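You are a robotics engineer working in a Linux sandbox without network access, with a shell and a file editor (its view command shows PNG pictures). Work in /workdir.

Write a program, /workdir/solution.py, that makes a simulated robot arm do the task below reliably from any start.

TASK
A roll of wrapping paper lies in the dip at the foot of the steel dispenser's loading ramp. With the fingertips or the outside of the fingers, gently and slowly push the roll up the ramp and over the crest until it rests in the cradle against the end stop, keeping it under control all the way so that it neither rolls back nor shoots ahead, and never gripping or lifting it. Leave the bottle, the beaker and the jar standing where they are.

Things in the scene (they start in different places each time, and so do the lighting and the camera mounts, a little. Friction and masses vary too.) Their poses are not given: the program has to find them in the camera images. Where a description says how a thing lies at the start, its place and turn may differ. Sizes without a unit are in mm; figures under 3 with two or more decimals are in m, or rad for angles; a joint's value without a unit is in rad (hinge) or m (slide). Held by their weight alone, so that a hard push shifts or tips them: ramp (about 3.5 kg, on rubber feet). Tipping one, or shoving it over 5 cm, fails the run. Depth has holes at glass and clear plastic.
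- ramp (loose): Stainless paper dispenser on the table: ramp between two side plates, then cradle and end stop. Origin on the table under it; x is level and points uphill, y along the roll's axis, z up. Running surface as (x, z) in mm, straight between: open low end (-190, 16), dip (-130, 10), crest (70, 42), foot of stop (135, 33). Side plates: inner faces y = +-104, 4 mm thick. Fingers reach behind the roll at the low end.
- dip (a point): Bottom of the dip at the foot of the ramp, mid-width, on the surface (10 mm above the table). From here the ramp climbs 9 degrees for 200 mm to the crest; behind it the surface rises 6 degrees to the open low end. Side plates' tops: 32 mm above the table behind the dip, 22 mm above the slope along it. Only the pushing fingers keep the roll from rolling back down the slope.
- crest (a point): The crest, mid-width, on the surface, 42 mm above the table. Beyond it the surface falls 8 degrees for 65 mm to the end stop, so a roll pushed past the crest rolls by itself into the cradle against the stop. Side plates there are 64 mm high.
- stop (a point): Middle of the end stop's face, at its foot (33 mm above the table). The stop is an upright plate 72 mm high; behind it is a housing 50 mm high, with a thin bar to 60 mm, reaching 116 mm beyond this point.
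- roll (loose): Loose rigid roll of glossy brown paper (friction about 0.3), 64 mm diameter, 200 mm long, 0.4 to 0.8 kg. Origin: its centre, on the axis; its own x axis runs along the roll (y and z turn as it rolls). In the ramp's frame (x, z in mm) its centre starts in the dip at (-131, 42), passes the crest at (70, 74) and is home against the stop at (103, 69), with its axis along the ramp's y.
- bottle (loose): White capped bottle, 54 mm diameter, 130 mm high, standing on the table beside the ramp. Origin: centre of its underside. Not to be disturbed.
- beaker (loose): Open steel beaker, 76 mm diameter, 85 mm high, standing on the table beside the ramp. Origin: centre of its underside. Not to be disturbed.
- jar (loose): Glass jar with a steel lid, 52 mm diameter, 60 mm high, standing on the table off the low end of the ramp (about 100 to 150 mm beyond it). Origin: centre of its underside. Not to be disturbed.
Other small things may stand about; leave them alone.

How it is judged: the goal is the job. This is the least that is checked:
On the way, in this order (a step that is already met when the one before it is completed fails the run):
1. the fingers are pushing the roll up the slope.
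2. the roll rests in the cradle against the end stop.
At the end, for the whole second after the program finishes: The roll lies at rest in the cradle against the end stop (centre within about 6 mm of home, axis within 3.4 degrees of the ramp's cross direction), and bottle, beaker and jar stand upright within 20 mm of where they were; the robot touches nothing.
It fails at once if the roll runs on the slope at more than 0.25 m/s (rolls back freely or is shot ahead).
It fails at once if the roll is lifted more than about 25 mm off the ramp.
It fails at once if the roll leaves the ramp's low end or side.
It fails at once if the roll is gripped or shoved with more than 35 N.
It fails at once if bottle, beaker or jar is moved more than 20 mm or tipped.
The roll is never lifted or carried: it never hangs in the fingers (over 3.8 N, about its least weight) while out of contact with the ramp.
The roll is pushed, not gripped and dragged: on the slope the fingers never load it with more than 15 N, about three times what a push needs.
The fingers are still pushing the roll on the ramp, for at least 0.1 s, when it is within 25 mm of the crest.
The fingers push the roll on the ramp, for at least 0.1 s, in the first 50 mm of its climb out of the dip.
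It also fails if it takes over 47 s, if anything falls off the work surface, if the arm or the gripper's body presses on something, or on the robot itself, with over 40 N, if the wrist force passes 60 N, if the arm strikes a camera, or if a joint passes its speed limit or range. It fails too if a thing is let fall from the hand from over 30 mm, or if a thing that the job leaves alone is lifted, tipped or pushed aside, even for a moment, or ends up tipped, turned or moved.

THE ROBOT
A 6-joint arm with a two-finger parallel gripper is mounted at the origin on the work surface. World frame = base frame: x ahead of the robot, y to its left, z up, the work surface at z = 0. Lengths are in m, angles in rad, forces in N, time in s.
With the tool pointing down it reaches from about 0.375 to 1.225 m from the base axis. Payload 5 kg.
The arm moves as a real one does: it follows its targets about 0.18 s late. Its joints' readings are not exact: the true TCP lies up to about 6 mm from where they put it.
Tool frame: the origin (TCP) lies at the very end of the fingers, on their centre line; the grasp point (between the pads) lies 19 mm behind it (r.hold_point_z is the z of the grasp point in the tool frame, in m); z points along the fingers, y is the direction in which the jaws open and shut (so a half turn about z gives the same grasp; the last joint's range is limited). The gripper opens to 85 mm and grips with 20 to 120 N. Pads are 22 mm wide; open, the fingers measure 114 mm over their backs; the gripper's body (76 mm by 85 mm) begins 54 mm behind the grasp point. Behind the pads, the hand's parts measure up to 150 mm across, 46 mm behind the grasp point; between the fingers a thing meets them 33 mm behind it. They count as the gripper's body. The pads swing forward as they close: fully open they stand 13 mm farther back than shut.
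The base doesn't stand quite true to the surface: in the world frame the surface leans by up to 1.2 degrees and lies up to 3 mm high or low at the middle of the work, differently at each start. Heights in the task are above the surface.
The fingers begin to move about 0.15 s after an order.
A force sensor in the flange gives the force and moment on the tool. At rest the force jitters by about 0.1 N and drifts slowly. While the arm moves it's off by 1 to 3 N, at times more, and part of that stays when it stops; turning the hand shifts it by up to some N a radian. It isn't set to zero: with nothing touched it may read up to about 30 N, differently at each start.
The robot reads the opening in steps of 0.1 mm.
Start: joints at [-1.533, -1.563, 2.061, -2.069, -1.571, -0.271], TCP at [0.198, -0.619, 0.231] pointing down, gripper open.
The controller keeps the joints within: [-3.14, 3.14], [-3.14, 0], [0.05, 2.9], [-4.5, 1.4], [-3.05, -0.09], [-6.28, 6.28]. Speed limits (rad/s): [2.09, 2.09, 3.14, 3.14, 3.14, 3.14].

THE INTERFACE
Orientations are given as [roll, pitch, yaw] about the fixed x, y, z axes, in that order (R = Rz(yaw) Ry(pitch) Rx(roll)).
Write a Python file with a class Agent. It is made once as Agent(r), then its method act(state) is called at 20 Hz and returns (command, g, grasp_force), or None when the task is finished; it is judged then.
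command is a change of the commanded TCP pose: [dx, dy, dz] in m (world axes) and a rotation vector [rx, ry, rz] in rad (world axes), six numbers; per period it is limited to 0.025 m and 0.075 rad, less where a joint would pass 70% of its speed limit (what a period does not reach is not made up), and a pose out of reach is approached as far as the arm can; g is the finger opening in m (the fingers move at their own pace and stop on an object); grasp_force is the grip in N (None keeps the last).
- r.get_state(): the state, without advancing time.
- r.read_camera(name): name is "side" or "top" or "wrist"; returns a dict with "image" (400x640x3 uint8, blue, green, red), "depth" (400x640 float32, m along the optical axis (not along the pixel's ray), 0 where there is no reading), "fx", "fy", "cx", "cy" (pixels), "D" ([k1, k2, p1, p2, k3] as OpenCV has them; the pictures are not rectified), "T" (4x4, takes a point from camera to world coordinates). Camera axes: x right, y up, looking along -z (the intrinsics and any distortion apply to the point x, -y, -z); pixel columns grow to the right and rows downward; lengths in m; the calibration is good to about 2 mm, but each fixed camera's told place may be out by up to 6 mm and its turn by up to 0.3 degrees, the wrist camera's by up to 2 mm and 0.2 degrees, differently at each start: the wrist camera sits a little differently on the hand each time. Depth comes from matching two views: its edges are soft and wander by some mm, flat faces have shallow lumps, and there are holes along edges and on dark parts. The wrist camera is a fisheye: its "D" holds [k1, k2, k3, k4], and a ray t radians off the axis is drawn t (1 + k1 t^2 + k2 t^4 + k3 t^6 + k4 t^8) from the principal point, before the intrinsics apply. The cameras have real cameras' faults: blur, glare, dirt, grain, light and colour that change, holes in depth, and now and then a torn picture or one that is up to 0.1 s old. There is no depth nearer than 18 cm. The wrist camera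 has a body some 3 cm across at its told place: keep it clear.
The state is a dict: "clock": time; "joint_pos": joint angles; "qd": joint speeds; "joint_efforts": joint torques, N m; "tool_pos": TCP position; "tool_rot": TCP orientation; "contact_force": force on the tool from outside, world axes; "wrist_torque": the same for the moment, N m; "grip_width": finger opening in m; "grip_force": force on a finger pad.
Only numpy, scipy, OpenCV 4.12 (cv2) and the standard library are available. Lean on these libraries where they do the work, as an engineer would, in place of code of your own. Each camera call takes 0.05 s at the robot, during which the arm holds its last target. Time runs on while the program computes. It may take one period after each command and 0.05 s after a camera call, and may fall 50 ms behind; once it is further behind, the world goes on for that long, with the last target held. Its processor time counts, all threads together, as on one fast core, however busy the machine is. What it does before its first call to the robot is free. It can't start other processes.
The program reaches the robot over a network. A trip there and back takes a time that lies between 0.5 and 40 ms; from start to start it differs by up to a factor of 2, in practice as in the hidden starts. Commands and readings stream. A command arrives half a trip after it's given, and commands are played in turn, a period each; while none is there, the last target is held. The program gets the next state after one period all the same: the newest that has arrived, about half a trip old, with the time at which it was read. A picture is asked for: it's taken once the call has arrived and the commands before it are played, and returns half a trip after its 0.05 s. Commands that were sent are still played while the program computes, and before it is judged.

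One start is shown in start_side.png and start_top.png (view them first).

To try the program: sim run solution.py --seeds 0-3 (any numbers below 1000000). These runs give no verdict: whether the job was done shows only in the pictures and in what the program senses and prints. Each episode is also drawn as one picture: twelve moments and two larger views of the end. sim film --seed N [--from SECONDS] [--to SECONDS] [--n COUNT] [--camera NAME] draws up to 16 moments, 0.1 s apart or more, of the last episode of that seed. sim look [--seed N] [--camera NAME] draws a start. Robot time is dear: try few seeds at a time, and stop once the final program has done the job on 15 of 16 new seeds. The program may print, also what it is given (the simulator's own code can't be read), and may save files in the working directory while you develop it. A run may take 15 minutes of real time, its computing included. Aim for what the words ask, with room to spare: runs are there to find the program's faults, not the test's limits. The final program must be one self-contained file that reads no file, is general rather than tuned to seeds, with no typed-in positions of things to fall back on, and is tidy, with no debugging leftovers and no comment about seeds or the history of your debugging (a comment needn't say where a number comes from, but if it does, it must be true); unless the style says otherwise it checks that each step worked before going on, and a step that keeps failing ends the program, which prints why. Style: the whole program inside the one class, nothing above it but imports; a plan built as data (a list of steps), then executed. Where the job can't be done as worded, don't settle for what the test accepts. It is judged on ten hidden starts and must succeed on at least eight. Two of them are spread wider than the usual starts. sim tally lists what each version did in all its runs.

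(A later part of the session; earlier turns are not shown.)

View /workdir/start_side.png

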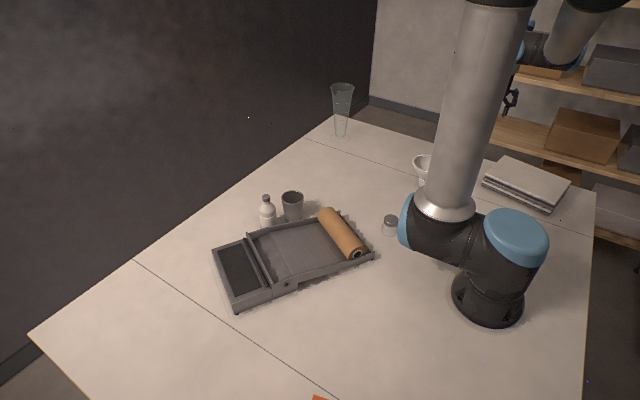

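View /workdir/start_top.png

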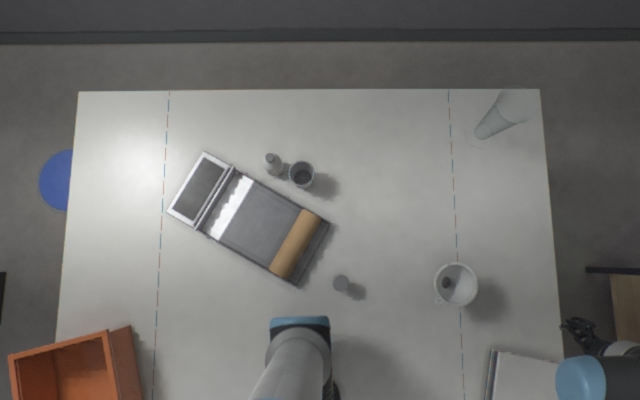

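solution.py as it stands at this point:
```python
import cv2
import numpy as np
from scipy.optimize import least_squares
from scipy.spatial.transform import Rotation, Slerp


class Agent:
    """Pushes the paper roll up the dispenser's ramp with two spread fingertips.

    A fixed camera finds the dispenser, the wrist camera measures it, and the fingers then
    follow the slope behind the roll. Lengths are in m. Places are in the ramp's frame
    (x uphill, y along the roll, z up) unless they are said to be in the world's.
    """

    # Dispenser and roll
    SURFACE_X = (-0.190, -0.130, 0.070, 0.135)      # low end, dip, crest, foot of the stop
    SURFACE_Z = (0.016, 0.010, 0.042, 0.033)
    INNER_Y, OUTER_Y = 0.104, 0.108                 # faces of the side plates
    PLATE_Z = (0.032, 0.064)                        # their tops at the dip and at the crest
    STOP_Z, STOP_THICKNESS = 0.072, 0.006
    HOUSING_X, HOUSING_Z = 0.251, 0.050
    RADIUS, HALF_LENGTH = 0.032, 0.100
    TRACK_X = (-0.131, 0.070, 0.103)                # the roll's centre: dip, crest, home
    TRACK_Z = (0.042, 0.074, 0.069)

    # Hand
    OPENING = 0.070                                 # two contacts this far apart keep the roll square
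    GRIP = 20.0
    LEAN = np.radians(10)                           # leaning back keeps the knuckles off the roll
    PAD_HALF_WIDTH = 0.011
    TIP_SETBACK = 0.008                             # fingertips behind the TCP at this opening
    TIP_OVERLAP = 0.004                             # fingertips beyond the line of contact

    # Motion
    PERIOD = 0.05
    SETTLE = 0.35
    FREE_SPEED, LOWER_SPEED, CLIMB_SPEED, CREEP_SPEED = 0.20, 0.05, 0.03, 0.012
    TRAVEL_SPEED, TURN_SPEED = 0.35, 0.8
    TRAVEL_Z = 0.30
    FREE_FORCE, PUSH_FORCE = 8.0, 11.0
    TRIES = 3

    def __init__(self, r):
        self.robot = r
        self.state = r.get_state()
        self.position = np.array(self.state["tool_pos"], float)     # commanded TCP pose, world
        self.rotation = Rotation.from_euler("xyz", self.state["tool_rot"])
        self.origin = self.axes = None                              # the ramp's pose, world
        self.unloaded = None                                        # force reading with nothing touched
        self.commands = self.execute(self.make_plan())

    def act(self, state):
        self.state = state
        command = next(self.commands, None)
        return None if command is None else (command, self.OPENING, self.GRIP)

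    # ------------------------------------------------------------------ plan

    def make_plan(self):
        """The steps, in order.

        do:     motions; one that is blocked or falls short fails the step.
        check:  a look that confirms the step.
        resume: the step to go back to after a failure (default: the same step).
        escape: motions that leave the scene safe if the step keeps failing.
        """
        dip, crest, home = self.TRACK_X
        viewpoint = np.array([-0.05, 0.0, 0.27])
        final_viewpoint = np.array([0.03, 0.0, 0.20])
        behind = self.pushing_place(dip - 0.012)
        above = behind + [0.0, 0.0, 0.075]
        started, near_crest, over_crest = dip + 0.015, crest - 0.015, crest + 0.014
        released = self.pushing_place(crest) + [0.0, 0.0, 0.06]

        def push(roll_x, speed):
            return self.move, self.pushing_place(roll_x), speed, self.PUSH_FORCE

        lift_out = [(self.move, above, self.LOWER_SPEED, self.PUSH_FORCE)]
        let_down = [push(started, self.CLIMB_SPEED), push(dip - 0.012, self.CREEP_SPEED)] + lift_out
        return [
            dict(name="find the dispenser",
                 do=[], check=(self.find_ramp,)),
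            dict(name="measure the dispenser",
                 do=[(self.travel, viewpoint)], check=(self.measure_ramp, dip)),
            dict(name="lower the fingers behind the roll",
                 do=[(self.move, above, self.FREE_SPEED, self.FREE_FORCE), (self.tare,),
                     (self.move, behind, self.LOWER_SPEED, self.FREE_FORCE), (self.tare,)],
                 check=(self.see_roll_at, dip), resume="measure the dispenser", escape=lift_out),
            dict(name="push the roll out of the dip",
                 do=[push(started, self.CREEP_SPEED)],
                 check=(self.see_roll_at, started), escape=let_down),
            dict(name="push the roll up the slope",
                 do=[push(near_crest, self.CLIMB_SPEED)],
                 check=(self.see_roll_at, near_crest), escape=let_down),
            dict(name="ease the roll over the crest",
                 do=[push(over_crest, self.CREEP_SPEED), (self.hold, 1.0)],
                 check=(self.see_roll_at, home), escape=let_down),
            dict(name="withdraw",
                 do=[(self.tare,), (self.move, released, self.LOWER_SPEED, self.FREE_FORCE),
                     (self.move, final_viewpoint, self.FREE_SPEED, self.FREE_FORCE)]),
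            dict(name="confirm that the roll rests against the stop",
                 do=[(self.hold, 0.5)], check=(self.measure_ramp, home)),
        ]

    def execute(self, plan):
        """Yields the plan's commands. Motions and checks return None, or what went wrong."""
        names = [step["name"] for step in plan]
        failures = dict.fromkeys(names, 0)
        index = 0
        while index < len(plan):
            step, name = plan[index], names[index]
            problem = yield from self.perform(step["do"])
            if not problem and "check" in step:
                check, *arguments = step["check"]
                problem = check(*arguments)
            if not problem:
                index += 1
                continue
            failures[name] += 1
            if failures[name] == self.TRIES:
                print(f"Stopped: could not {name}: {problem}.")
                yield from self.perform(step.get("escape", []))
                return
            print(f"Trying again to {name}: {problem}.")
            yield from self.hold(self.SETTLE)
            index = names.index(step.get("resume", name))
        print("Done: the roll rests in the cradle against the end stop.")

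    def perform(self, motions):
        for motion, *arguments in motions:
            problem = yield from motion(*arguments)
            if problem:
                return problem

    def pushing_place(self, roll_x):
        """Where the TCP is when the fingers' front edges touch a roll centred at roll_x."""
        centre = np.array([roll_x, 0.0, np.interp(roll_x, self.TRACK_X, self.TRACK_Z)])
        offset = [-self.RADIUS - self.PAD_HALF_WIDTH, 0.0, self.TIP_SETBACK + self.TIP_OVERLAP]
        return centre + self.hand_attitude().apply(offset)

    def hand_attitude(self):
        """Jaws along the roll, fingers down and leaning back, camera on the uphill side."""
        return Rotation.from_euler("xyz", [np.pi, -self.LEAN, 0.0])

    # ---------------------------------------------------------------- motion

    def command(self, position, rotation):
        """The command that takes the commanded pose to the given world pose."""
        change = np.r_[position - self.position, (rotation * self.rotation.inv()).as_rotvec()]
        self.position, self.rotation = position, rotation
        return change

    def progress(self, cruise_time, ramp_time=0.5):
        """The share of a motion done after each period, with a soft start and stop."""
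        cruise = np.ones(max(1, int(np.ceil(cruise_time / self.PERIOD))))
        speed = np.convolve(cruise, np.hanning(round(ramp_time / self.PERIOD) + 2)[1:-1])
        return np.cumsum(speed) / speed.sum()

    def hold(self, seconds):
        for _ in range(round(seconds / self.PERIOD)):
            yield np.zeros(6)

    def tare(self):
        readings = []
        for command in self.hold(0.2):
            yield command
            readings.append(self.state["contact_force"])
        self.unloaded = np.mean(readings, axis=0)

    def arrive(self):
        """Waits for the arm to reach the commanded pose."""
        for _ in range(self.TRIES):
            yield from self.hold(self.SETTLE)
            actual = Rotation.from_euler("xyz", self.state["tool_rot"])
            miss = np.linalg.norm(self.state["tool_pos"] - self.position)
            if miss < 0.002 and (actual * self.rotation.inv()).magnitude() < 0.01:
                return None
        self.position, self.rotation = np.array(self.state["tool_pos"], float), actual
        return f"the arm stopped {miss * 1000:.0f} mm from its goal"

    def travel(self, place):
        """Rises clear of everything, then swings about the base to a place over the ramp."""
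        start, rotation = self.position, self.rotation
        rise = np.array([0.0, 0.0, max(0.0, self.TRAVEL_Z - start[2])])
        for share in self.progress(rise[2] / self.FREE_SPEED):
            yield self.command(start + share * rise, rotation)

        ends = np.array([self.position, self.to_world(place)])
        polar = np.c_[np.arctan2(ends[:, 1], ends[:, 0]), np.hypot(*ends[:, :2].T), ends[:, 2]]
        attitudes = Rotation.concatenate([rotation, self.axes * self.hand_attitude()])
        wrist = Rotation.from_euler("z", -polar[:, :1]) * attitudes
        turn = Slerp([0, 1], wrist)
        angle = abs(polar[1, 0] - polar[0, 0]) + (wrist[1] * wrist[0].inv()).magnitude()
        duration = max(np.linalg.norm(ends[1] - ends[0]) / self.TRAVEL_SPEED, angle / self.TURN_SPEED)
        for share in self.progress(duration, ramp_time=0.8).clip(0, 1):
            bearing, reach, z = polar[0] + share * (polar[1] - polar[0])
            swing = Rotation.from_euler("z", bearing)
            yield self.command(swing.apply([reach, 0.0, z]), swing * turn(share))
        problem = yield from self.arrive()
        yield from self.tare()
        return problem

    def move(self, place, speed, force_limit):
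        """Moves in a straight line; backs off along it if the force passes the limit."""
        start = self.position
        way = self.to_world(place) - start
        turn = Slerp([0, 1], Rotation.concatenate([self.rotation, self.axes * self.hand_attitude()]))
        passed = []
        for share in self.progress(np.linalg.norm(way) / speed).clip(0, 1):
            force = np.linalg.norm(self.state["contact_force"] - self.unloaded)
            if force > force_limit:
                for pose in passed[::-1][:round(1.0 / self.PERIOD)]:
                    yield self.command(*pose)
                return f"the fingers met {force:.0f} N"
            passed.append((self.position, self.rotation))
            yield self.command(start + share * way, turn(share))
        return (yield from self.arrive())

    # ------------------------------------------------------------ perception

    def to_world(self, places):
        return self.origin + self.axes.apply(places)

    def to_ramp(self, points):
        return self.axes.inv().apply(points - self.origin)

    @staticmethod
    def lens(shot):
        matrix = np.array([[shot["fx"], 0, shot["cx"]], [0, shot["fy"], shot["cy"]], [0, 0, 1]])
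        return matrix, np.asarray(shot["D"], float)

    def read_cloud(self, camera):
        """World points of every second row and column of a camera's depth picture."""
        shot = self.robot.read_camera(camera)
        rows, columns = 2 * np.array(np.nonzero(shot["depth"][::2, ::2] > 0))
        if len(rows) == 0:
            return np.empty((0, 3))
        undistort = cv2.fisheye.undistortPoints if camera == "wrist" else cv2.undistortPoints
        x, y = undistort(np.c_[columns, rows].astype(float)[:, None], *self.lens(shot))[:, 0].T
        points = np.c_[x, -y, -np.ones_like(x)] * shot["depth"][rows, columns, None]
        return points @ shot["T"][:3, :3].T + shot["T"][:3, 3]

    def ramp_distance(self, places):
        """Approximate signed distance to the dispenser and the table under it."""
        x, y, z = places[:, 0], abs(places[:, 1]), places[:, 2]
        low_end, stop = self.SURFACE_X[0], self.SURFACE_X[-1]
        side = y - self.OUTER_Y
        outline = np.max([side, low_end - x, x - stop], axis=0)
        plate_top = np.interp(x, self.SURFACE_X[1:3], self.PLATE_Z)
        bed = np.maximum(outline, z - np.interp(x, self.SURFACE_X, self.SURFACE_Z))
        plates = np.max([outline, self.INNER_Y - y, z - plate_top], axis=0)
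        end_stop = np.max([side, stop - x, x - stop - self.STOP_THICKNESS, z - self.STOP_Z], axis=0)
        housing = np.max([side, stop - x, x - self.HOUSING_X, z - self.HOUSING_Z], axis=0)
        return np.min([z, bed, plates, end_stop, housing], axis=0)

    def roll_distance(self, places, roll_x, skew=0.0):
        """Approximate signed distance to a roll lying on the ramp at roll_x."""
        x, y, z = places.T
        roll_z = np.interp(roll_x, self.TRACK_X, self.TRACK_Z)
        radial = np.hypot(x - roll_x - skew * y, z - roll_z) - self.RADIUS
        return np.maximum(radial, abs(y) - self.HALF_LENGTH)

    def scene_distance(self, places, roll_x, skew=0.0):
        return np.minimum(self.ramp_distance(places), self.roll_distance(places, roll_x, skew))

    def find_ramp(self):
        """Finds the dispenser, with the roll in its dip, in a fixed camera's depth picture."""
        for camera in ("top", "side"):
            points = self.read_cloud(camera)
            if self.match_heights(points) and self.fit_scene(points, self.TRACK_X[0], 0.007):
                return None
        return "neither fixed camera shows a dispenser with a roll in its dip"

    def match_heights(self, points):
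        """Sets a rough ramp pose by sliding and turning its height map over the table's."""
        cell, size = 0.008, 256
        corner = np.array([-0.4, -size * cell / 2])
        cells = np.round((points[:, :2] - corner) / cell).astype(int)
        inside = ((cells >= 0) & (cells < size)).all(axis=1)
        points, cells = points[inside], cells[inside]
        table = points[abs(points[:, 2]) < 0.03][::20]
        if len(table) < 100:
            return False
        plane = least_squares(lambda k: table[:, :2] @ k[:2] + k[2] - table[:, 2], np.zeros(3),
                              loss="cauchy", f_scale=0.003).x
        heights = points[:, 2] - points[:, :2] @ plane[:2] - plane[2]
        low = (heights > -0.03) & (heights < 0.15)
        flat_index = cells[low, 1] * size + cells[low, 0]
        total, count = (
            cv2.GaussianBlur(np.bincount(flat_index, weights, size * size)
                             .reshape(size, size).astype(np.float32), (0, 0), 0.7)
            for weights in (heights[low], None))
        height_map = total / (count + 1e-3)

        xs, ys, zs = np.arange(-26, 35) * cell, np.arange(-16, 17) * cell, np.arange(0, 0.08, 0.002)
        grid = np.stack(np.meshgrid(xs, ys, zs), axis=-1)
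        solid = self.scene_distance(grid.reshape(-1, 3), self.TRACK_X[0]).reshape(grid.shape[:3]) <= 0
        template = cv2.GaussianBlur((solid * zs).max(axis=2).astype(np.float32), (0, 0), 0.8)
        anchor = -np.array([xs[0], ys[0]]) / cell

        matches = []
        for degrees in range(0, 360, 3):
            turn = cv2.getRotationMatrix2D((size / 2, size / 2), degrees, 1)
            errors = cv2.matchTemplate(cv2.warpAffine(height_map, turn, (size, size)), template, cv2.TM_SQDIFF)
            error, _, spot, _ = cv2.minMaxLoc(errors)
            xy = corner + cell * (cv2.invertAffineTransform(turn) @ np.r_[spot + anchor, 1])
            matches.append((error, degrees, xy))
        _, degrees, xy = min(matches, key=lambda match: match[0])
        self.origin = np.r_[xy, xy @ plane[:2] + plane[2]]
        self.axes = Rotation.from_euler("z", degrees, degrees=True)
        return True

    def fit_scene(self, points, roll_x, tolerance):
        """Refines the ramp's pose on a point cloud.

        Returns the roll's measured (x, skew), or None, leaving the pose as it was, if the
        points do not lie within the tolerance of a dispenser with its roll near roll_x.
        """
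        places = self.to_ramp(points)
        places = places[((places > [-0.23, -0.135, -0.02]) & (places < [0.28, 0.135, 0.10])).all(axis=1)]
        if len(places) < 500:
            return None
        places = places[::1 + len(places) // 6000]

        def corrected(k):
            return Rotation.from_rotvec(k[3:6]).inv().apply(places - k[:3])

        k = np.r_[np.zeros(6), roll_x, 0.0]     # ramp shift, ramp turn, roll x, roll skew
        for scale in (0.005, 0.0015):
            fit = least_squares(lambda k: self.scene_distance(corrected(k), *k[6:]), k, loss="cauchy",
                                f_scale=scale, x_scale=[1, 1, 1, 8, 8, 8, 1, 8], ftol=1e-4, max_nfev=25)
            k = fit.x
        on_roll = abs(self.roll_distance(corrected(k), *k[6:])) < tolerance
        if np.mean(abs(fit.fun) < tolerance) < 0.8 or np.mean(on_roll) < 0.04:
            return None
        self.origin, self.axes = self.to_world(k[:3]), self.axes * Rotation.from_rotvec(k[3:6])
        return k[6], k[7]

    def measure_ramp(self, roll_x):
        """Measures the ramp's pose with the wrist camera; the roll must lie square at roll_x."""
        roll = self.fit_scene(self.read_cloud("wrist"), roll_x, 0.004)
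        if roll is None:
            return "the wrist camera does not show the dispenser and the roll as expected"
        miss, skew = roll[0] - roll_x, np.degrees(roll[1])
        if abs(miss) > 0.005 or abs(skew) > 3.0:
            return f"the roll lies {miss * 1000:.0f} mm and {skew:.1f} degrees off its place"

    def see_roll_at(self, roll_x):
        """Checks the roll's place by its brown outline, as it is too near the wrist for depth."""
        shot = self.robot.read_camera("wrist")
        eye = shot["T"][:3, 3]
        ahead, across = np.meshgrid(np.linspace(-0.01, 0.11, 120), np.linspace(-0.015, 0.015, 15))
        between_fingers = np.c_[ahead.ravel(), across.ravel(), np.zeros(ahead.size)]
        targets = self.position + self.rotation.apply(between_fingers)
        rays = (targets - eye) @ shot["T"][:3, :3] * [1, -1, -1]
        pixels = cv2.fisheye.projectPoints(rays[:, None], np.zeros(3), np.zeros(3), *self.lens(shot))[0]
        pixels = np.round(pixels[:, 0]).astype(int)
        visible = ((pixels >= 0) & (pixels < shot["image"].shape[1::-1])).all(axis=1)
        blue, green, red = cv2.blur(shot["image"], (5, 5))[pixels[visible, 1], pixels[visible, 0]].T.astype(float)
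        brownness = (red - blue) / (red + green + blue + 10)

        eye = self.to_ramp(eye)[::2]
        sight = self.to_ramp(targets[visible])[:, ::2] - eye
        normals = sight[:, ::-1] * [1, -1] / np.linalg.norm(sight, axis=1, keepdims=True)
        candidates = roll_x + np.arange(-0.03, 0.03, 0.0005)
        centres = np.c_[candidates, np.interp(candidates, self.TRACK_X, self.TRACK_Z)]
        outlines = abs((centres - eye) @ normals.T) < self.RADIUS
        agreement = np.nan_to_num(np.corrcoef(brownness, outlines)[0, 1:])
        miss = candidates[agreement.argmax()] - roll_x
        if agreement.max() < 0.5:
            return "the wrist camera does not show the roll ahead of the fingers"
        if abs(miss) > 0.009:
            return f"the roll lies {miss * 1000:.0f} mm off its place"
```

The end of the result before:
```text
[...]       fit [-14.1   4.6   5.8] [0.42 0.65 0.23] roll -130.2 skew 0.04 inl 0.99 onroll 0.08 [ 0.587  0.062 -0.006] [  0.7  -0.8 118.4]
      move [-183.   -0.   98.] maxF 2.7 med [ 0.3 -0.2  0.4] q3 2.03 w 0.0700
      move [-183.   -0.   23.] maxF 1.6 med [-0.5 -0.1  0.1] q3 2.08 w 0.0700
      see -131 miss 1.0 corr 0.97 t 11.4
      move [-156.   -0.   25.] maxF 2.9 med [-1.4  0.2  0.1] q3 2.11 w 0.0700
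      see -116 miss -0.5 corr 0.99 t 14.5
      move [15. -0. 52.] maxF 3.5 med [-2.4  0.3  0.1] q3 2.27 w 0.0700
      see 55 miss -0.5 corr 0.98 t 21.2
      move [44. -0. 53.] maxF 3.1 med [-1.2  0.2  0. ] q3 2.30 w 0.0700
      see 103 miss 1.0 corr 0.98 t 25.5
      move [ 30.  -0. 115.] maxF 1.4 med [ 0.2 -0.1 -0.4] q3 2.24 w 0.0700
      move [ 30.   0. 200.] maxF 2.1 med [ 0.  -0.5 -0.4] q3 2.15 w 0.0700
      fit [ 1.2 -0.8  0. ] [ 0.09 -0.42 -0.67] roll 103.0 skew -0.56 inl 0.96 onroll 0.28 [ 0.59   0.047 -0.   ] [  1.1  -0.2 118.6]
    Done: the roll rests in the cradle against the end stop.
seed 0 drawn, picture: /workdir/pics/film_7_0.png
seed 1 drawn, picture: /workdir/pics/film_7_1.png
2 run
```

```bash
cd /workdir; cat > v3.py <<'E'
import sys,pickle,glob,os,cv2,numpy as np
rows=[]
for f in sorted(glob.glob('data/r_*'),key=os.path.getmtime)[-int(sys.argv[1]):]:
    d=pickle.load(open(f,'rb')); t=[]
    for im,px in d['shots'][:4]:
        im=im.copy(); im[px[:,1],px[:,0]]=(0,255,0); t.append(im)
    t.append(d['wrist1']['image'])
    g=np.full((400,640,3),255,np.uint8); tr=np.array(d['tr'])
    for v in range(-6,3): cv2.line(g,(0,120-v*40),(640,120-v*40),(200,200,200) if v else (0,0,0))
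    for k,c in zip((4,5,6),((0,0,255),(0,160,0),(255,0,0))):
        cv2.polylines(g,[np.c_[tr[:,0]*20,120-tr[:,k]*40].astype(np.int32)],False,c)
    t.append(g)
    rows+= [np.hstack(t[:3]),np.hstack(t[3:])]
cv2.imwrite('m.png',np.vstack(rows))
E
python3 v3.py 2
```

View /workdir/m.png

View /workdir/pics/film_7_0.png

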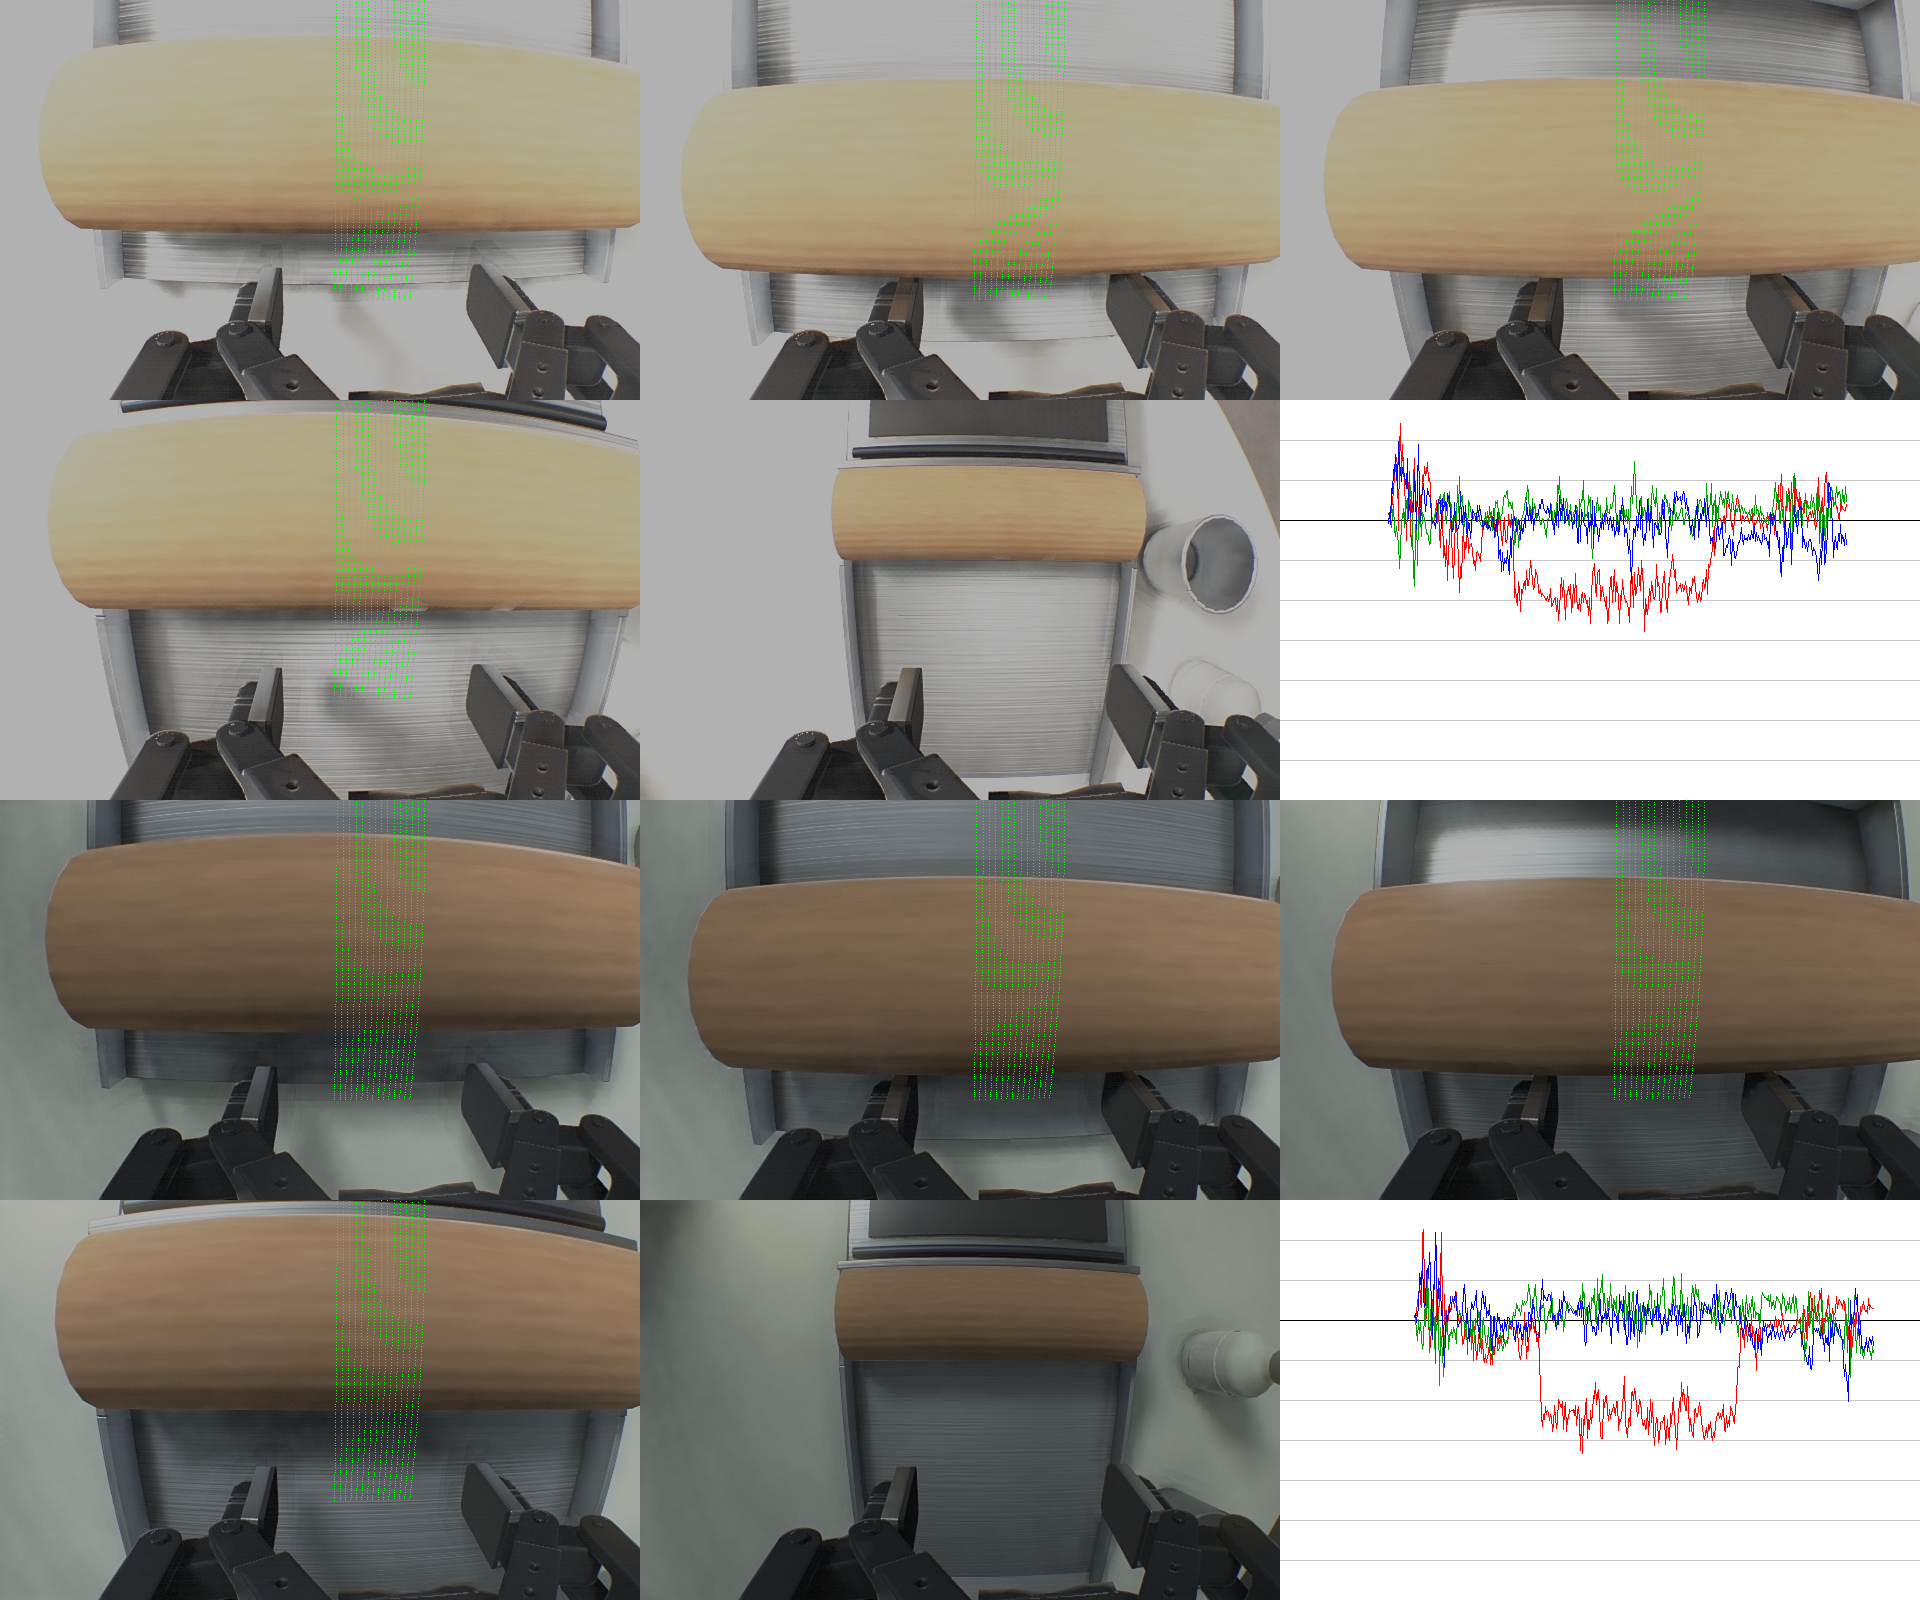

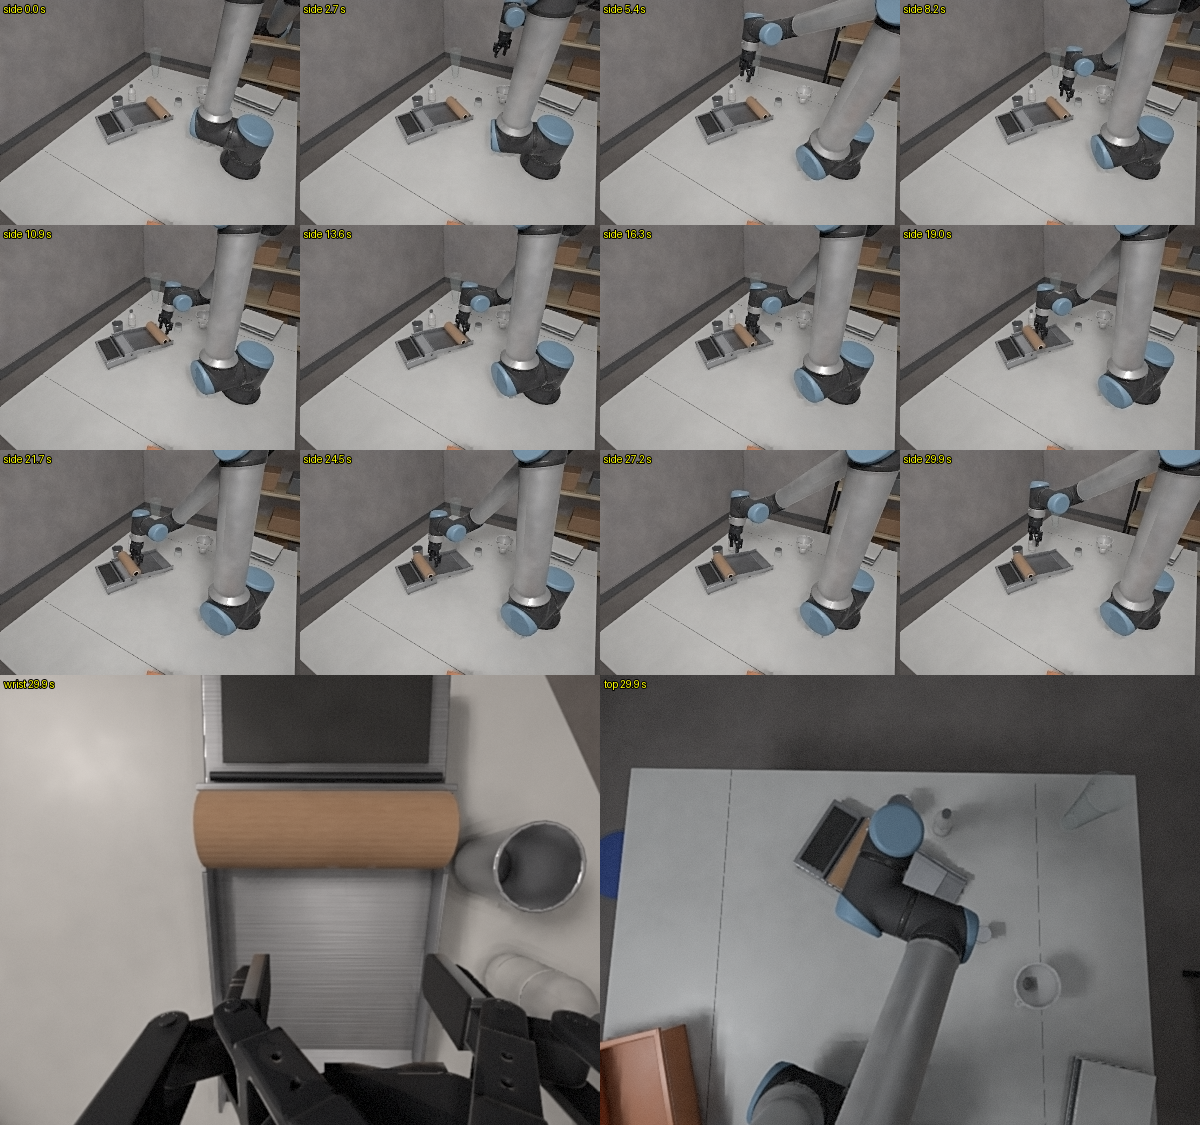

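```bash
cd /workdir; sim film --seed 0 --from 21.3 --to 22.8 --n 16 --camera wrist; sim film --seed 1 --from 10 --to 24 --n 6 --camera side
```

```text
picture: /workdir/pics/part_0_0.png
picture: /workdir/pics/part_1_1.png
```

View /workdir/pics/part_0_0.png

View /workdir/pics/part_1_1.png

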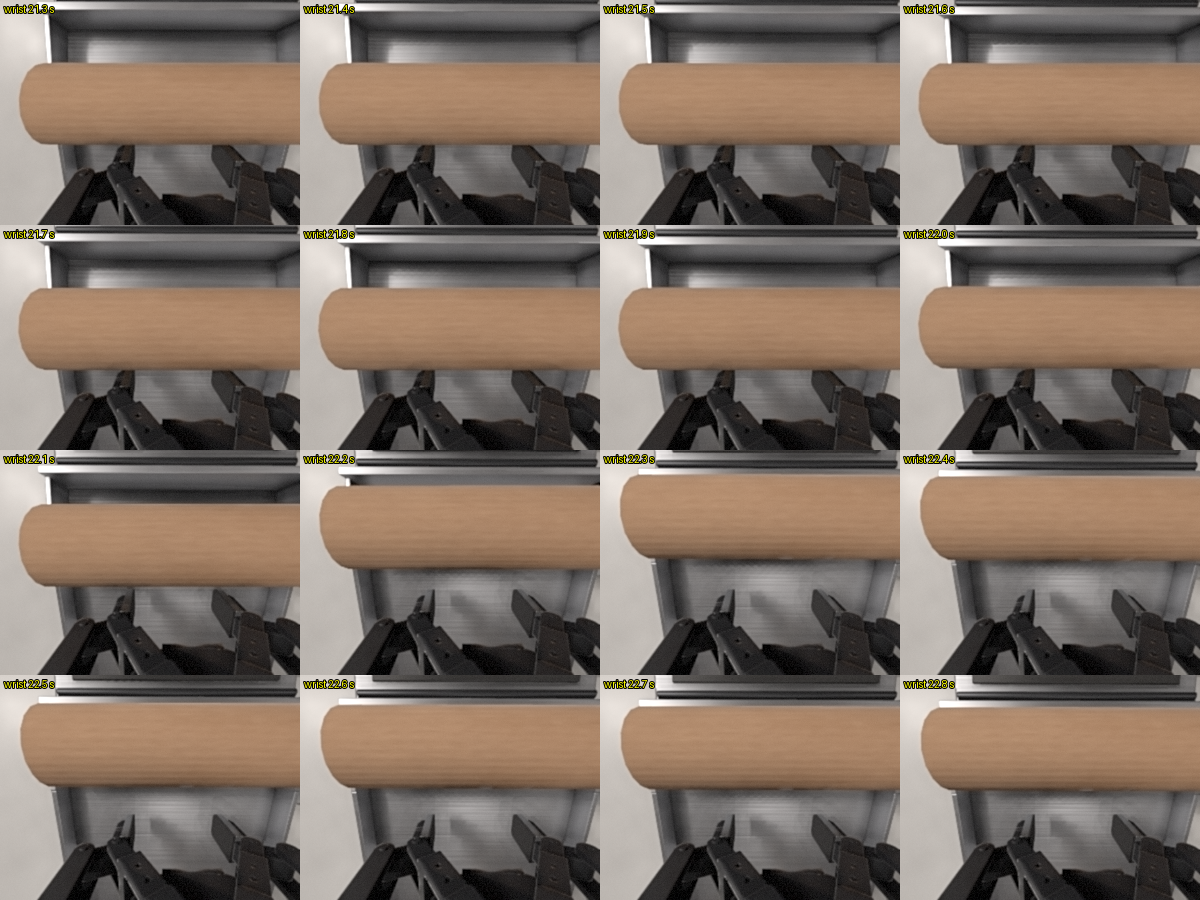

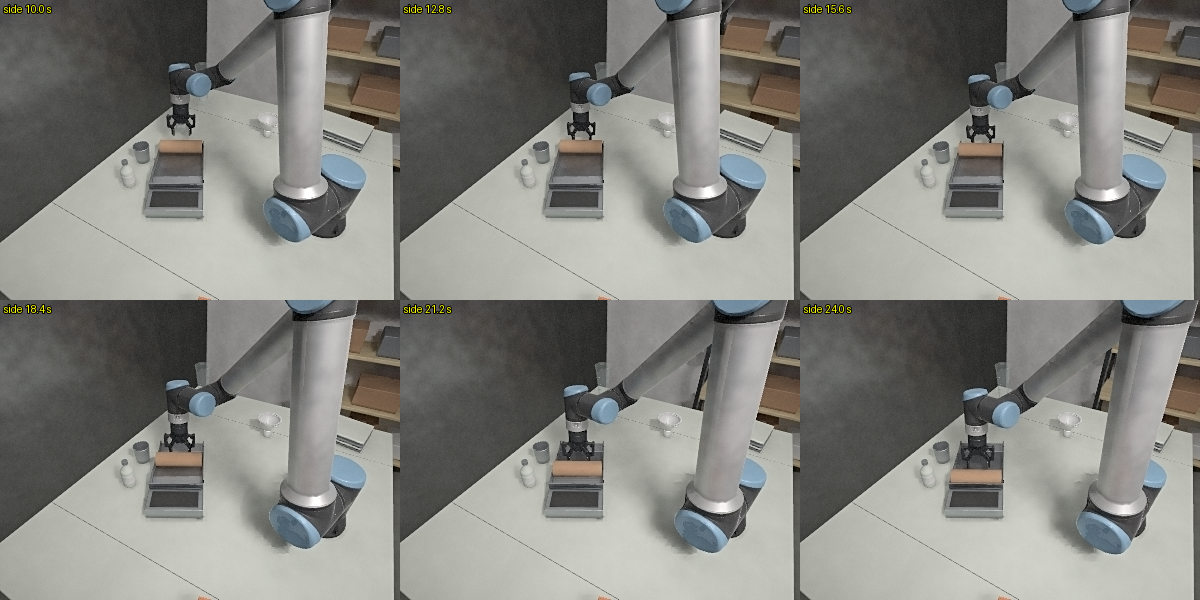

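```bash
cd /workdir; python3 - <<'E'
s=open('solution.py').read()
a=s.index('    def fit_scene(');b=s.index('    def see_roll_at(')
s=s[:a]+'''    def fit_ramp(self, points, tolerance):
        """Refines the ramp's pose, if the points lie within the tolerance of ramp and roll."""
        places = self.crop(points, [-0.24, -0.14, -0.03], [0.29, 0.14, 0.10])
        if len(places) < 500:
            return False

        def corrected(k):
            return Rotation.from_rotvec(k[3:]).inv().apply(places - k[:3])

        k = np.zeros(6)
        for scale in (0.012, 0.005, 0.0015):
            fit = least_squares(lambda k: self.scene_distance(corrected(k)), k, loss="cauchy",
                                f_scale=scale, x_scale=[1, 1, 1, 8, 8, 8], ftol=1e-4, max_nfev=25)
            k = fit.x
        on_scene = np.mean(abs(fit.fun) < tolerance)
        on_roll = np.mean(abs(self.roll_distance(corrected(k), self.TRACK_X[0])) < tolerance)
        if on_scene < 0.8 or on_roll < 0.03:
            return False
        self.origin, self.axes = self.to_world(k[:3]), self.axes * Rotation.from_rotvec(k[3:])
        return True

    def measure_ramp(self):
        """Measures the ramp from the wrist, which cancels most of the arm's own position error."""
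        if not self.fit_ramp(self.read_cloud("wrist"), 0.004):
            return "the wrist camera does not show a dispenser with a roll in its dip"

    def confirm_home(self):
        """Checks in the wrist camera's depth picture that the roll lies square against the stop."""
        home = self.TRACK_X[-1]
        places = self.crop(self.read_cloud("wrist"), [home - 0.05, -0.09, 0.078], [home + 0.05, 0.09, 0.12])
        if len(places) < 200:
            return "the wrist camera does not show the roll in the cradle"
        roll_x, skew = least_squares(lambda k: self.roll_distance(places, *k), [home, 0.0],
                                     loss="cauchy", f_scale=0.0015).x
        if abs(roll_x - home) > 0.005 or abs(skew) > np.radians(3):
            return f"the roll lies {(roll_x - home) * 1000:.0f} mm and {np.degrees(skew):.1f} degrees from home"

'''+s[b:]
s=s.replace('''    def scene_distance(self, places, roll_x, skew=0.0):
        return np.minimum(self.ramp_distance(places), self.roll_distance(places, roll_x, skew))
''','''    def scene_distance(self, places):
        """Approximate signed distance to the dispenser with the roll in its dip."""
        return np.minimum(self.ramp_distance(places), self.roll_distance(places, self.TRACK_X[0]))
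''')
s=s.replace('''    @staticmethod
    def lens''','''    def crop(self, points, lower, upper):
        """A few thousand of the world points that lie in a box, as places in the ramp's frame."""
        places = self.to_ramp(points)
        places = places[((places > lower) & (places < upper)).all(axis=1)]
        return places[::1 + len(places) // 6000]

    @staticmethod
    def lens''')
s=s.replace('self.scene_distance(grid.reshape(-1, 3), self.TRACK_X[0])','self.scene_distance(grid.reshape(-1, 3))')
s=s.replace('self.fit_scene(points, self.TRACK_X[0], 0.007)','self.fit_ramp(points, 0.007)')
s=s.replace('check=(self.measure_ramp, dip)','check=(self.measure_ramp,)').replace('check=(self.measure_ramp, home)','check=(self.confirm_home,)')
s=s.replace('brownness = (red - blue) / (red + green + blue + 10)','brownness = rankdata((red - blue) / (red + green + blue + 10))      # ranks withstand glare')
s=s.replace('import Rotation, Slerp\n','import Rotation, Slerp\nfrom scipy.stats import rankdata\n')
open('solution.py','w').write(s)
m=open('mkdev.py').read().split('\n')
m[2]='''s=s.replace("        if on_scene < 0.8","        print('  fit',(k[:3]*1e3).round(1),np.degrees(k[3:6]).round(2),'inl %.2f onroll %.2f'%(on_scene,on_roll),self.origin.round(3),self.axes.as_euler('xyz',degrees=True).round(1))\\n        if on_scene < 0.8").replace("        if abs(roll_x - home) > 0.005","        print('  home',round(roll_x*1e3,1),np.degrees(skew).round(2))\\n        if abs(roll_x - home) > 0.005")'''
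open('mkdev.py','w').write('\n'.join(m))
E
python3 mkdev.py
cat > off.py <<'E'
import pickle,glob,numpy as np,cv2
from solution import *
class R:
    def __init__(s,d): s.d=d
    def get_state(s): return dict(tool_pos=np.zeros(3),tool_rot=np.zeros(3))
    def read_camera(s,n): return s.d[n]
rng=np.random.default_rng(0)
for f in sorted(glob.glob('data/w_*')):
    d=pickle.load(open(f,'rb')); d['wrist']=d['w1']; a=Agent(R(d)); print(f,a.find_ramp(),a.measure_ramp()); o,ax=a.origin,a.axes
    E=[]
    for i in range(40):
        a.origin=o+rng.uniform(-1,1,3)*[.022,.022,.012]; a.axes=ax*Rotation.from_euler('xyz',rng.uniform(-1,1,3)*[1,1,3],degrees=True)
        p=a.measure_ramp(); E.append((np.linalg.norm(a.origin-o)*1e3,np.degrees((a.axes*ax.inv()).magnitude()),p is not None))
    print(' perturbed max',np.max(E,0).round(2))
    P=a.read_cloud('side'); print(' side',a.match_heights(P),a.fit_ramp(P,.007),((a.origin-o)*1e3).round())
    # scene turned and shifted
    P=a.read_cloud('top'); E=[]
    for ang in range(0,360,40):
        Q=Rotation.from_euler('z',ang,degrees=True); sh=np.r_[rng.uniform(-.15,.25),rng.uniform(-.3,.3),0]
        PP=Q.apply(P-o)+o+sh; ok=a.match_heights(PP) and a.fit_ramp(PP,.007)
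        E.append((ok,round(np.linalg.norm(a.origin-o-sh)*1e3),round(np.degrees((a.axes*(Q*ax).inv()).magnitude()),1)))
    print(' ',E)
E
python3 off.py
```

```bash
cd /workdir; sim run dev.py --seeds 2-5 | grep -v "move \[ *30\."
```

```text
data/w_63_521.pkl None None
 perturbed max [0.18 0.09 0.  ]
 side True True [-0.  4. -2.]
  [(True, 8, np.float64(0.6)), (True, 8, np.float64(0.6)), (True, 8, np.float64(0.6)), (True, 8, np.float64(0.6)), (True, 8, np.float64(0.6)), (True, 8, np.float64(0.6)), (True, 8, np.float64(0.6)), (True, 8, np.float64(0.6)), (True, 8, np.float64(0.6))]
data/w_75_499.pkl None None
 perturbed max [0.14 0.09 0.  ]
 side True True [-0.  5.  4.]
  [(True, 5, np.float64(0.5)), (True, 5, np.float64(0.5)), (True, 5, np.float64(0.5)), (True, 5, np.float64(0.5)), (True, 5, np.float64(0.5)), (True, 5, np.float64(0.5)), (True, 5, np.float64(0.5)), (True, 5, np.float64(0.5)), (True, 5, np.float64(0.5))]
data/w_96_516.pkl None None
 perturbed max [0.22 0.12 0.  ]
 side True True [3. 6. 1.]
  [(True, 4, np.float64(0.3)), (True, 4, np.float64(0.3)), (True, 4, np.float64(0.3)), (True, 4, np.float64(0.3)), (True, 4, np.float64(0.3)), (True, 4, np.float64(0.3)), (True, 4, np.float64(0.3)), (True, 4, np.float64(0.3)), (True, 4, np.float64(0.3))]
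```

```text
seed 2: ran (29.97 s, 0.13 s of it while the program computed)
  peaks (forces smoothed over 0.04 s; joint_speed as a share of its limit): {'wrist_N': 3.05, 'joint_speed': 0.15}
  printed:
      fit [-3.5  5.2  0.6] [ 0.15 -1.02  1.22] inl 0.98 onroll 0.11 [ 0.641 -0.09   0.004] [ 0.  0. 63.]
      fit [-10.2   0.2  -6.4] [ 0.02  0.55 -0.02] inl 0.98 onroll 0.09 [ 0.635 -0.09   0.005] [ 0.1 -1.  64.2]
      move [-183.   -0.   98.] maxF 2.8 med [0.6 0.1 0.3] q3 2.25 w 0.0700
      move [-183.   -0.   23.] maxF 1.8 med [-0.5 -0.4  0.1] q3 2.30 w 0.0700
      see -131 miss 2.5 corr 0.83 t 10.1
      move [-156.   -0.   25.] maxF 3.9 med [-1.1 -0.   0.1] q3 2.30 w 0.0700
      see -116 miss -0.5 corr 0.82 t 13.3
      move [15. -0. 52.] maxF 3.9 med [-2.9  0.2  0.3] q3 2.26 w 0.0700
      see 55 miss -0.5 corr 0.82 t 20.0
      move [44. -0. 53.] maxF 3.7 med [-2.   0.1  0. ] q3 2.24 w 0.0700
      see 103 miss 2.0 corr 0.84 t 24.3
      home 103.5 -0.19
    Done: the roll rests in the cradle against the end stop.
seed 3: ran (30.58 s, 0.12 s of it while the program computed)
  peaks (forces smoothed over 0.04 s; joint_speed as a share of its limit): {'wrist_N': 3.39, 'joint_speed': 0.16}
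  printed:
      fit [-1.4  6.   0.3] [-0.98 -0.15 -0.93] inl 0.98 onroll 0.10 [0.516 0.029 0.   ] [ 0.  0. 96.]
      fit [-1.4  1.2 -3. ] [0.09 0.23 0.28] inl 0.99 onroll 0.10 [0.511 0.027 0.001] [-1.  -0.2 95.1]
      move [-183.   -0.   98.] maxF 2.4 med [0.5 0.3 0.2] q3 2.33 w 0.0700
      move [-183.   -0.   23.] maxF 1.4 med [-0.3 -0.1  0. ] q3 2.38 w 0.0700
      see -131 miss 1.0 corr 0.83 t 10.8
      move [-156.   -0.   25.] maxF 4.2 med [-2.8 -0.3 -0. ] q3 2.40 w 0.0700
      see -116 miss 0.5 corr 0.82 t 14.0
      move [15. -0. 52.] maxF 4.8 med [-3.2 -0.5  0.4] q3 2.47 w 0.0700
      see 55 miss -0.5 corr 0.82 t 20.6
      move [44. -0. 53.] maxF 3.7 med [-1.  -0.6  0.1] q3 2.47 w 0.0700
      see 103 miss 1.0 corr 0.84 t 25.0
      home 103.5 -0.01
    Done: the roll rests in the cradle against the end stop.
seed 4: ran (29.91 s, 0.12 s of it while the program computed)
  peaks (forces smoothed over 0.04 s; joint_speed as a share of its limit): {'wrist_N': 3.65, 'joint_speed': 0.16}
  printed:
      fit [-4.5  1.9  0.5] [0.69 0.33 0.54] inl 0.98 onroll 0.11 [ 0.52   0.008 -0.001] [ 0.  0. 63.]
      fit [-5.9 -4.4  1.6] [-0.1   0.56  0.37] inl 1.00 onroll 0.08 [ 0.517  0.005 -0.001] [ 0.7  0.3 63.5]
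      move [-183.   -0.   98.] maxF 2.0 med [0.3 0.1 0.5] q3 2.49 w 0.0700
      move [-183.   -0.   23.] maxF 1.6 med [-0.5  0.  -0. ] q3 2.55 w 0.0700
      see -131 miss 1.0 corr 0.83 t 10.1
      move [-156.   -0.   25.] maxF 3.9 med [-2.6  0.3  0.3] q3 2.55 w 0.0700
      see -116 miss 0.5 corr 0.82 t 13.2
      move [15. -0. 52.] maxF 3.9 med [-3.1  0.3  0.5] q3 2.47 w 0.0700
      see 55 miss 0.5 corr 0.82 t 19.9
      move [44. -0. 53.] maxF 3.9 med [-1.   0.5  0.4] q3 2.45 w 0.0700
      see 103 miss 2.0 corr 0.84 t 24.2
      home 103.6 0.18
    Done: the roll rests in the cradle against the end stop.
seed 5: ran (30.24 s, 0.14 s of it while the program computed)
  peaks (forces smoothed over 0.04 s; joint_speed as a share of its limit): {'wrist_N': 2.62, 'joint_speed': 0.18}
  printed:
      fit [-0.2  2.8  0.3] [ 0.29 -1.15  1.58] inl 0.97 onroll 0.11 [ 0.498  0.117 -0.001] [ 0.  0. 75.]
      fit [-3.9 -0.6  2.7] [ 0.01  0.53 -0.01] inl 0.98 onroll 0.08 [ 0.495  0.117 -0.001] [ 0.3 -1.2 76.6]
      move [-183.   -0.   98.] maxF 2.7 med [0.9 0.6 0.6] q3 2.51 w 0.0700
      move [-183.   -0.   23.] maxF 1.5 med [-0.1 -0.1  0.4] q3 2.58 w 0.0700
      see -131 miss 1.0 corr 0.83 t 10.4
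      move [-156.   -0.   25.] maxF 3.3 med [-2.3  0.4  0.3] q3 2.58 w 0.0700
      see -116 miss 1.0 corr 0.82 t 13.6
      move [15. -0. 52.] maxF 4.0 med [-2.6  0.5  0.5] q3 2.50 w 0.0700
      see 55 miss 1.0 corr 0.82 t 20.3
      move [44. -0. 53.] maxF 3.7 med [-0.8  0.4  0.2] q3 2.48 w 0.0700
      see 103 miss 1.0 corr 0.85 t 24.6
      home 103.3 0.12
    Done: the roll rests in the cradle against the end stop.
seed 2 drawn, picture: /workdir/pics/film_11_2.png
seed 3 drawn, picture: /workdir/pics/film_11_3.png
seed 4 drawn, picture: /workdir/pics/film_11_4.png
seed 5 drawn, picture: /workdir/pics/film_11_5.png
4 run
```

```bash
cd /workdir; sed -i 's/= 0.20, 0.05, 0.03, 0.012/= 0.20, 0.035, 0.03, 0.012/' solution.py; python3 mkdev.py
cat dev.py > fa.py; cat >> fa.py <<'E'
Dev=Agent
class Agent(Dev):
    n=0
    def measure_ramp(s):
        p=super().measure_ramp(); s.n+=1
        if s.n==1: s.origin=s.to_world(np.array([0.032,0,0]))
        return p
    def fit_ramp(s,P,t):
        if s.n==1: s.origin=s.to_world(np.array([-0.032,0,0]))
        return super().fit_ramp(P,t)
E
cat dev.py > fb.py; cat >> fb.py <<'E'
Dev=Agent
class Agent(Dev):
    def see_roll_at(s,x):
        p=super().see_roll_at(x)
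        return 'injected' if 0<x<0.06 else p
E
cat dev.py > fc.py; cat >> fc.py <<'E'
Dev=Agent
class Agent(Dev):
    def make_plan(s):
        return [dict(name='probe',do=[(s.probe,)])]
    def probe(s):
        for xy,yaw in (((0.36,-0.05),45),((0.32,-0.05),45),((0.29,-0.05),45)):
            s.origin=np.r_[xy,0]; s.axes=Rotation.from_euler('z',yaw,degrees=True)
            print(xy,(yield from s.travel(np.array([0.1,0,.27]))),(yield from s.move(np.array([0,0,.1]),.2,8)),(yield from s.move(np.array([0,0,.04]),.05,8)),s.state['joint_pos'].round(2))
E
sim run fa.py --seeds 6; sim run fb.py --seeds 6; sim run fc.py --seeds 2
```

```text
seed 6: ran (40.0 s, 0.12 s of it while the program computed)
  peaks (forces smoothed over 0.04 s; joint_speed as a share of its limit): {'wrist_N': 37.94, 'joint_speed': 0.16}
  printed:
      fit [0.6 5.8 0.8] [ 0.77 -0.17  1.16] inl 0.98 onroll 0.11 [0.587 0.022 0.007] [ 0.  0. 81.]
      fit [-5.1 -0.9 -3. ] [0.21 0.47 0.17] inl 1.00 onroll 0.09 [0.581 0.024 0.007] [ 0.8 -0.2 82.2]
      move [-183.   -0.   98.] maxF 2.3 med [ 0.7 -0.2 -0. ] q3 2.28 w 0.0700
      move [-183.   -0.   23.] maxF 40.2 med [-0.4  0.5 -0. ] q3 2.30 w 0.0700
    Trying again to lower the fingers behind the roll: the fingers met 19 N.
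      fit [ 0.1 -0.5  0.1] [-0.01 -0.08  0.  ] inl 0.97 onroll 0.07 [0.582 0.018 0.004] [ 1.   0.3 82.3]
      move [-183.   -0.   98.] maxF 2.3 med [0.7 0.2 0.4] q3 2.27 w 0.0700
      move [-183.   -0.   23.] maxF 1.3 med [ 0.  -0.  -0.1] q3 2.32 w 0.0700
      see -131 miss 1.0 corr 0.83 t 19.7
      move [-156.   -0.   25.] maxF 2.8 med [-1.8  0.5 -0.2] q3 2.33 w 0.0700
      see -116 miss -0.5 corr 0.82 t 22.8
      move [15. -0. 52.] maxF 3.4 med [-2.4  0.5 -0.3] q3 2.33 w 0.0700
      see 55 miss 0.5 corr 0.82 t 29.5
      move [44. -0. 53.] maxF 3.4 med [-1.6  0.7 -0.5] q3 2.33 w 0.0700
      see 103 miss 1.0 corr 0.84 t 33.8
      move [ 30.  -0. 115.] maxF 1.7 med [ 0.3 -0.2 -0.8] q3 2.28 w 0.0700
      move [ 30.   0. 200.] maxF 1.9 med [ 0.1 -0.3 -1. ] q3 2.19 w 0.0700
      home 103.6 0.07
    Done: the roll rests in the cradle against the end stop.
seed 6 drawn, picture: /workdir/pics/film_12_6.png
1 run
seed 6: ran (37.63 s, 0.12 s of it while the program computed)
  peaks (forces smoothed over 0.04 s; joint_speed as a share of its limit): {'wrist_N': 2.08, 'joint_speed': 0.16}
  printed:
      fit [0.6 5.8 0.8] [ 0.77 -0.17  1.16] inl 0.98 onroll 0.11 [0.587 0.022 0.007] [ 0.  0. 81.]
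      fit [-5.1 -0.9 -3. ] [0.21 0.47 0.17] inl 1.00 onroll 0.09 [0.581 0.024 0.007] [ 0.8 -0.2 82.2]
      move [-183.   -0.   98.] maxF 2.3 med [ 0.7 -0.2 -0. ] q3 2.27 w 0.0700
      move [-183.   -0.   23.] maxF 1.6 med [-0.6  0.4  0.1] q3 2.32 w 0.0700
      see -131 miss 1.0 corr 0.83 t 11.1
      move [-156.   -0.   25.] maxF 3.2 med [-1.9 -0.6 -0.4] q3 2.33 w 0.0700
      see -116 miss -0.5 corr 0.82 t 14.3
      move [15. -0. 52.] maxF 3.2 med [-2.2 -0.6 -0.2] q3 2.33 w 0.0700
      see 55 miss 0.5 corr 0.82 t 20.9
    Trying again to push the roll up the slope: injected.
      move [15. -0. 52.] maxF 2.9 med [-2.5 -0.6 -0.3] q3 2.33 w 0.0700
      see 55 miss 0.5 corr 0.82 t 22.2
    Trying again to push the roll up the slope: injected.
      move [15. -0. 52.] maxF 2.9 med [-2.5 -0.5 -0.2] q3 2.33 w 0.0700
      see 55 miss 0.5 corr 0.82 t 23.5
    Stopped: could not push the roll up the slope: injected.
      move [-156.   -0.   25.] maxF 2.6 med [-0.  -0.6 -0.9] q3 2.33 w 0.0700
      move [-183.   -0.   23.] maxF 1.9 med [ 0.4 -0.3 -0.8] q3 2.32 w 0.0700
      move [-183.   -0.   98.] maxF 2.2 med [ 0.3 -0.6 -1.2] q3 2.27 w 0.0700
seed 6 drawn, picture: /workdir/pics/film_13_6.png
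1 run
seed 2: ran (24.78 s)
  peaks (forces smoothed over 0.04 s; joint_speed as a share of its limit): {'wrist_N': 1.05, 'joint_speed': 0.23}
  printed:
      move [  0.   0. 100.] maxF 2.3 med [-0.5  0.6 -0.2] q3 2.70 w 0.0700
      move [ 0.  0. 40.] maxF 2.1 med [-0.6  0.7 -0.2] q3 2.77 w 0.0700
    (0.36, -0.05) None None None [-0.8  -1.91  2.77 -2.43 -1.4  -1.59]
      move [  0.   0. 100.] maxF 2.7 med [0.5 0.3 0.1] q3 2.74 w 0.0700
      move [ 0.  0. 40.] maxF 1.6 med [0.4 0.8 0.1] q3 2.83 w 0.0700
    (0.32, -0.05) None None None [-0.92 -2.08  2.83 -2.3  -1.4  -1.71]
      move [  0.   0. 100.] maxF 1.8 med [0.5 0.2 0.3] q3 2.76 w 0.0700
      move [ 0.  0. 40.] maxF 1.5 med [0.2 0.  0.7] q3 2.86 w 0.0700
    (0.29, -0.05) None None None [-1.03 -2.24  2.86 -2.14 -1.4  -1.82]
    Done: the roll rests in the cradle against the end stop.
seed 2 drawn, picture: /workdir/pics/film_14_2.png
1 run
```

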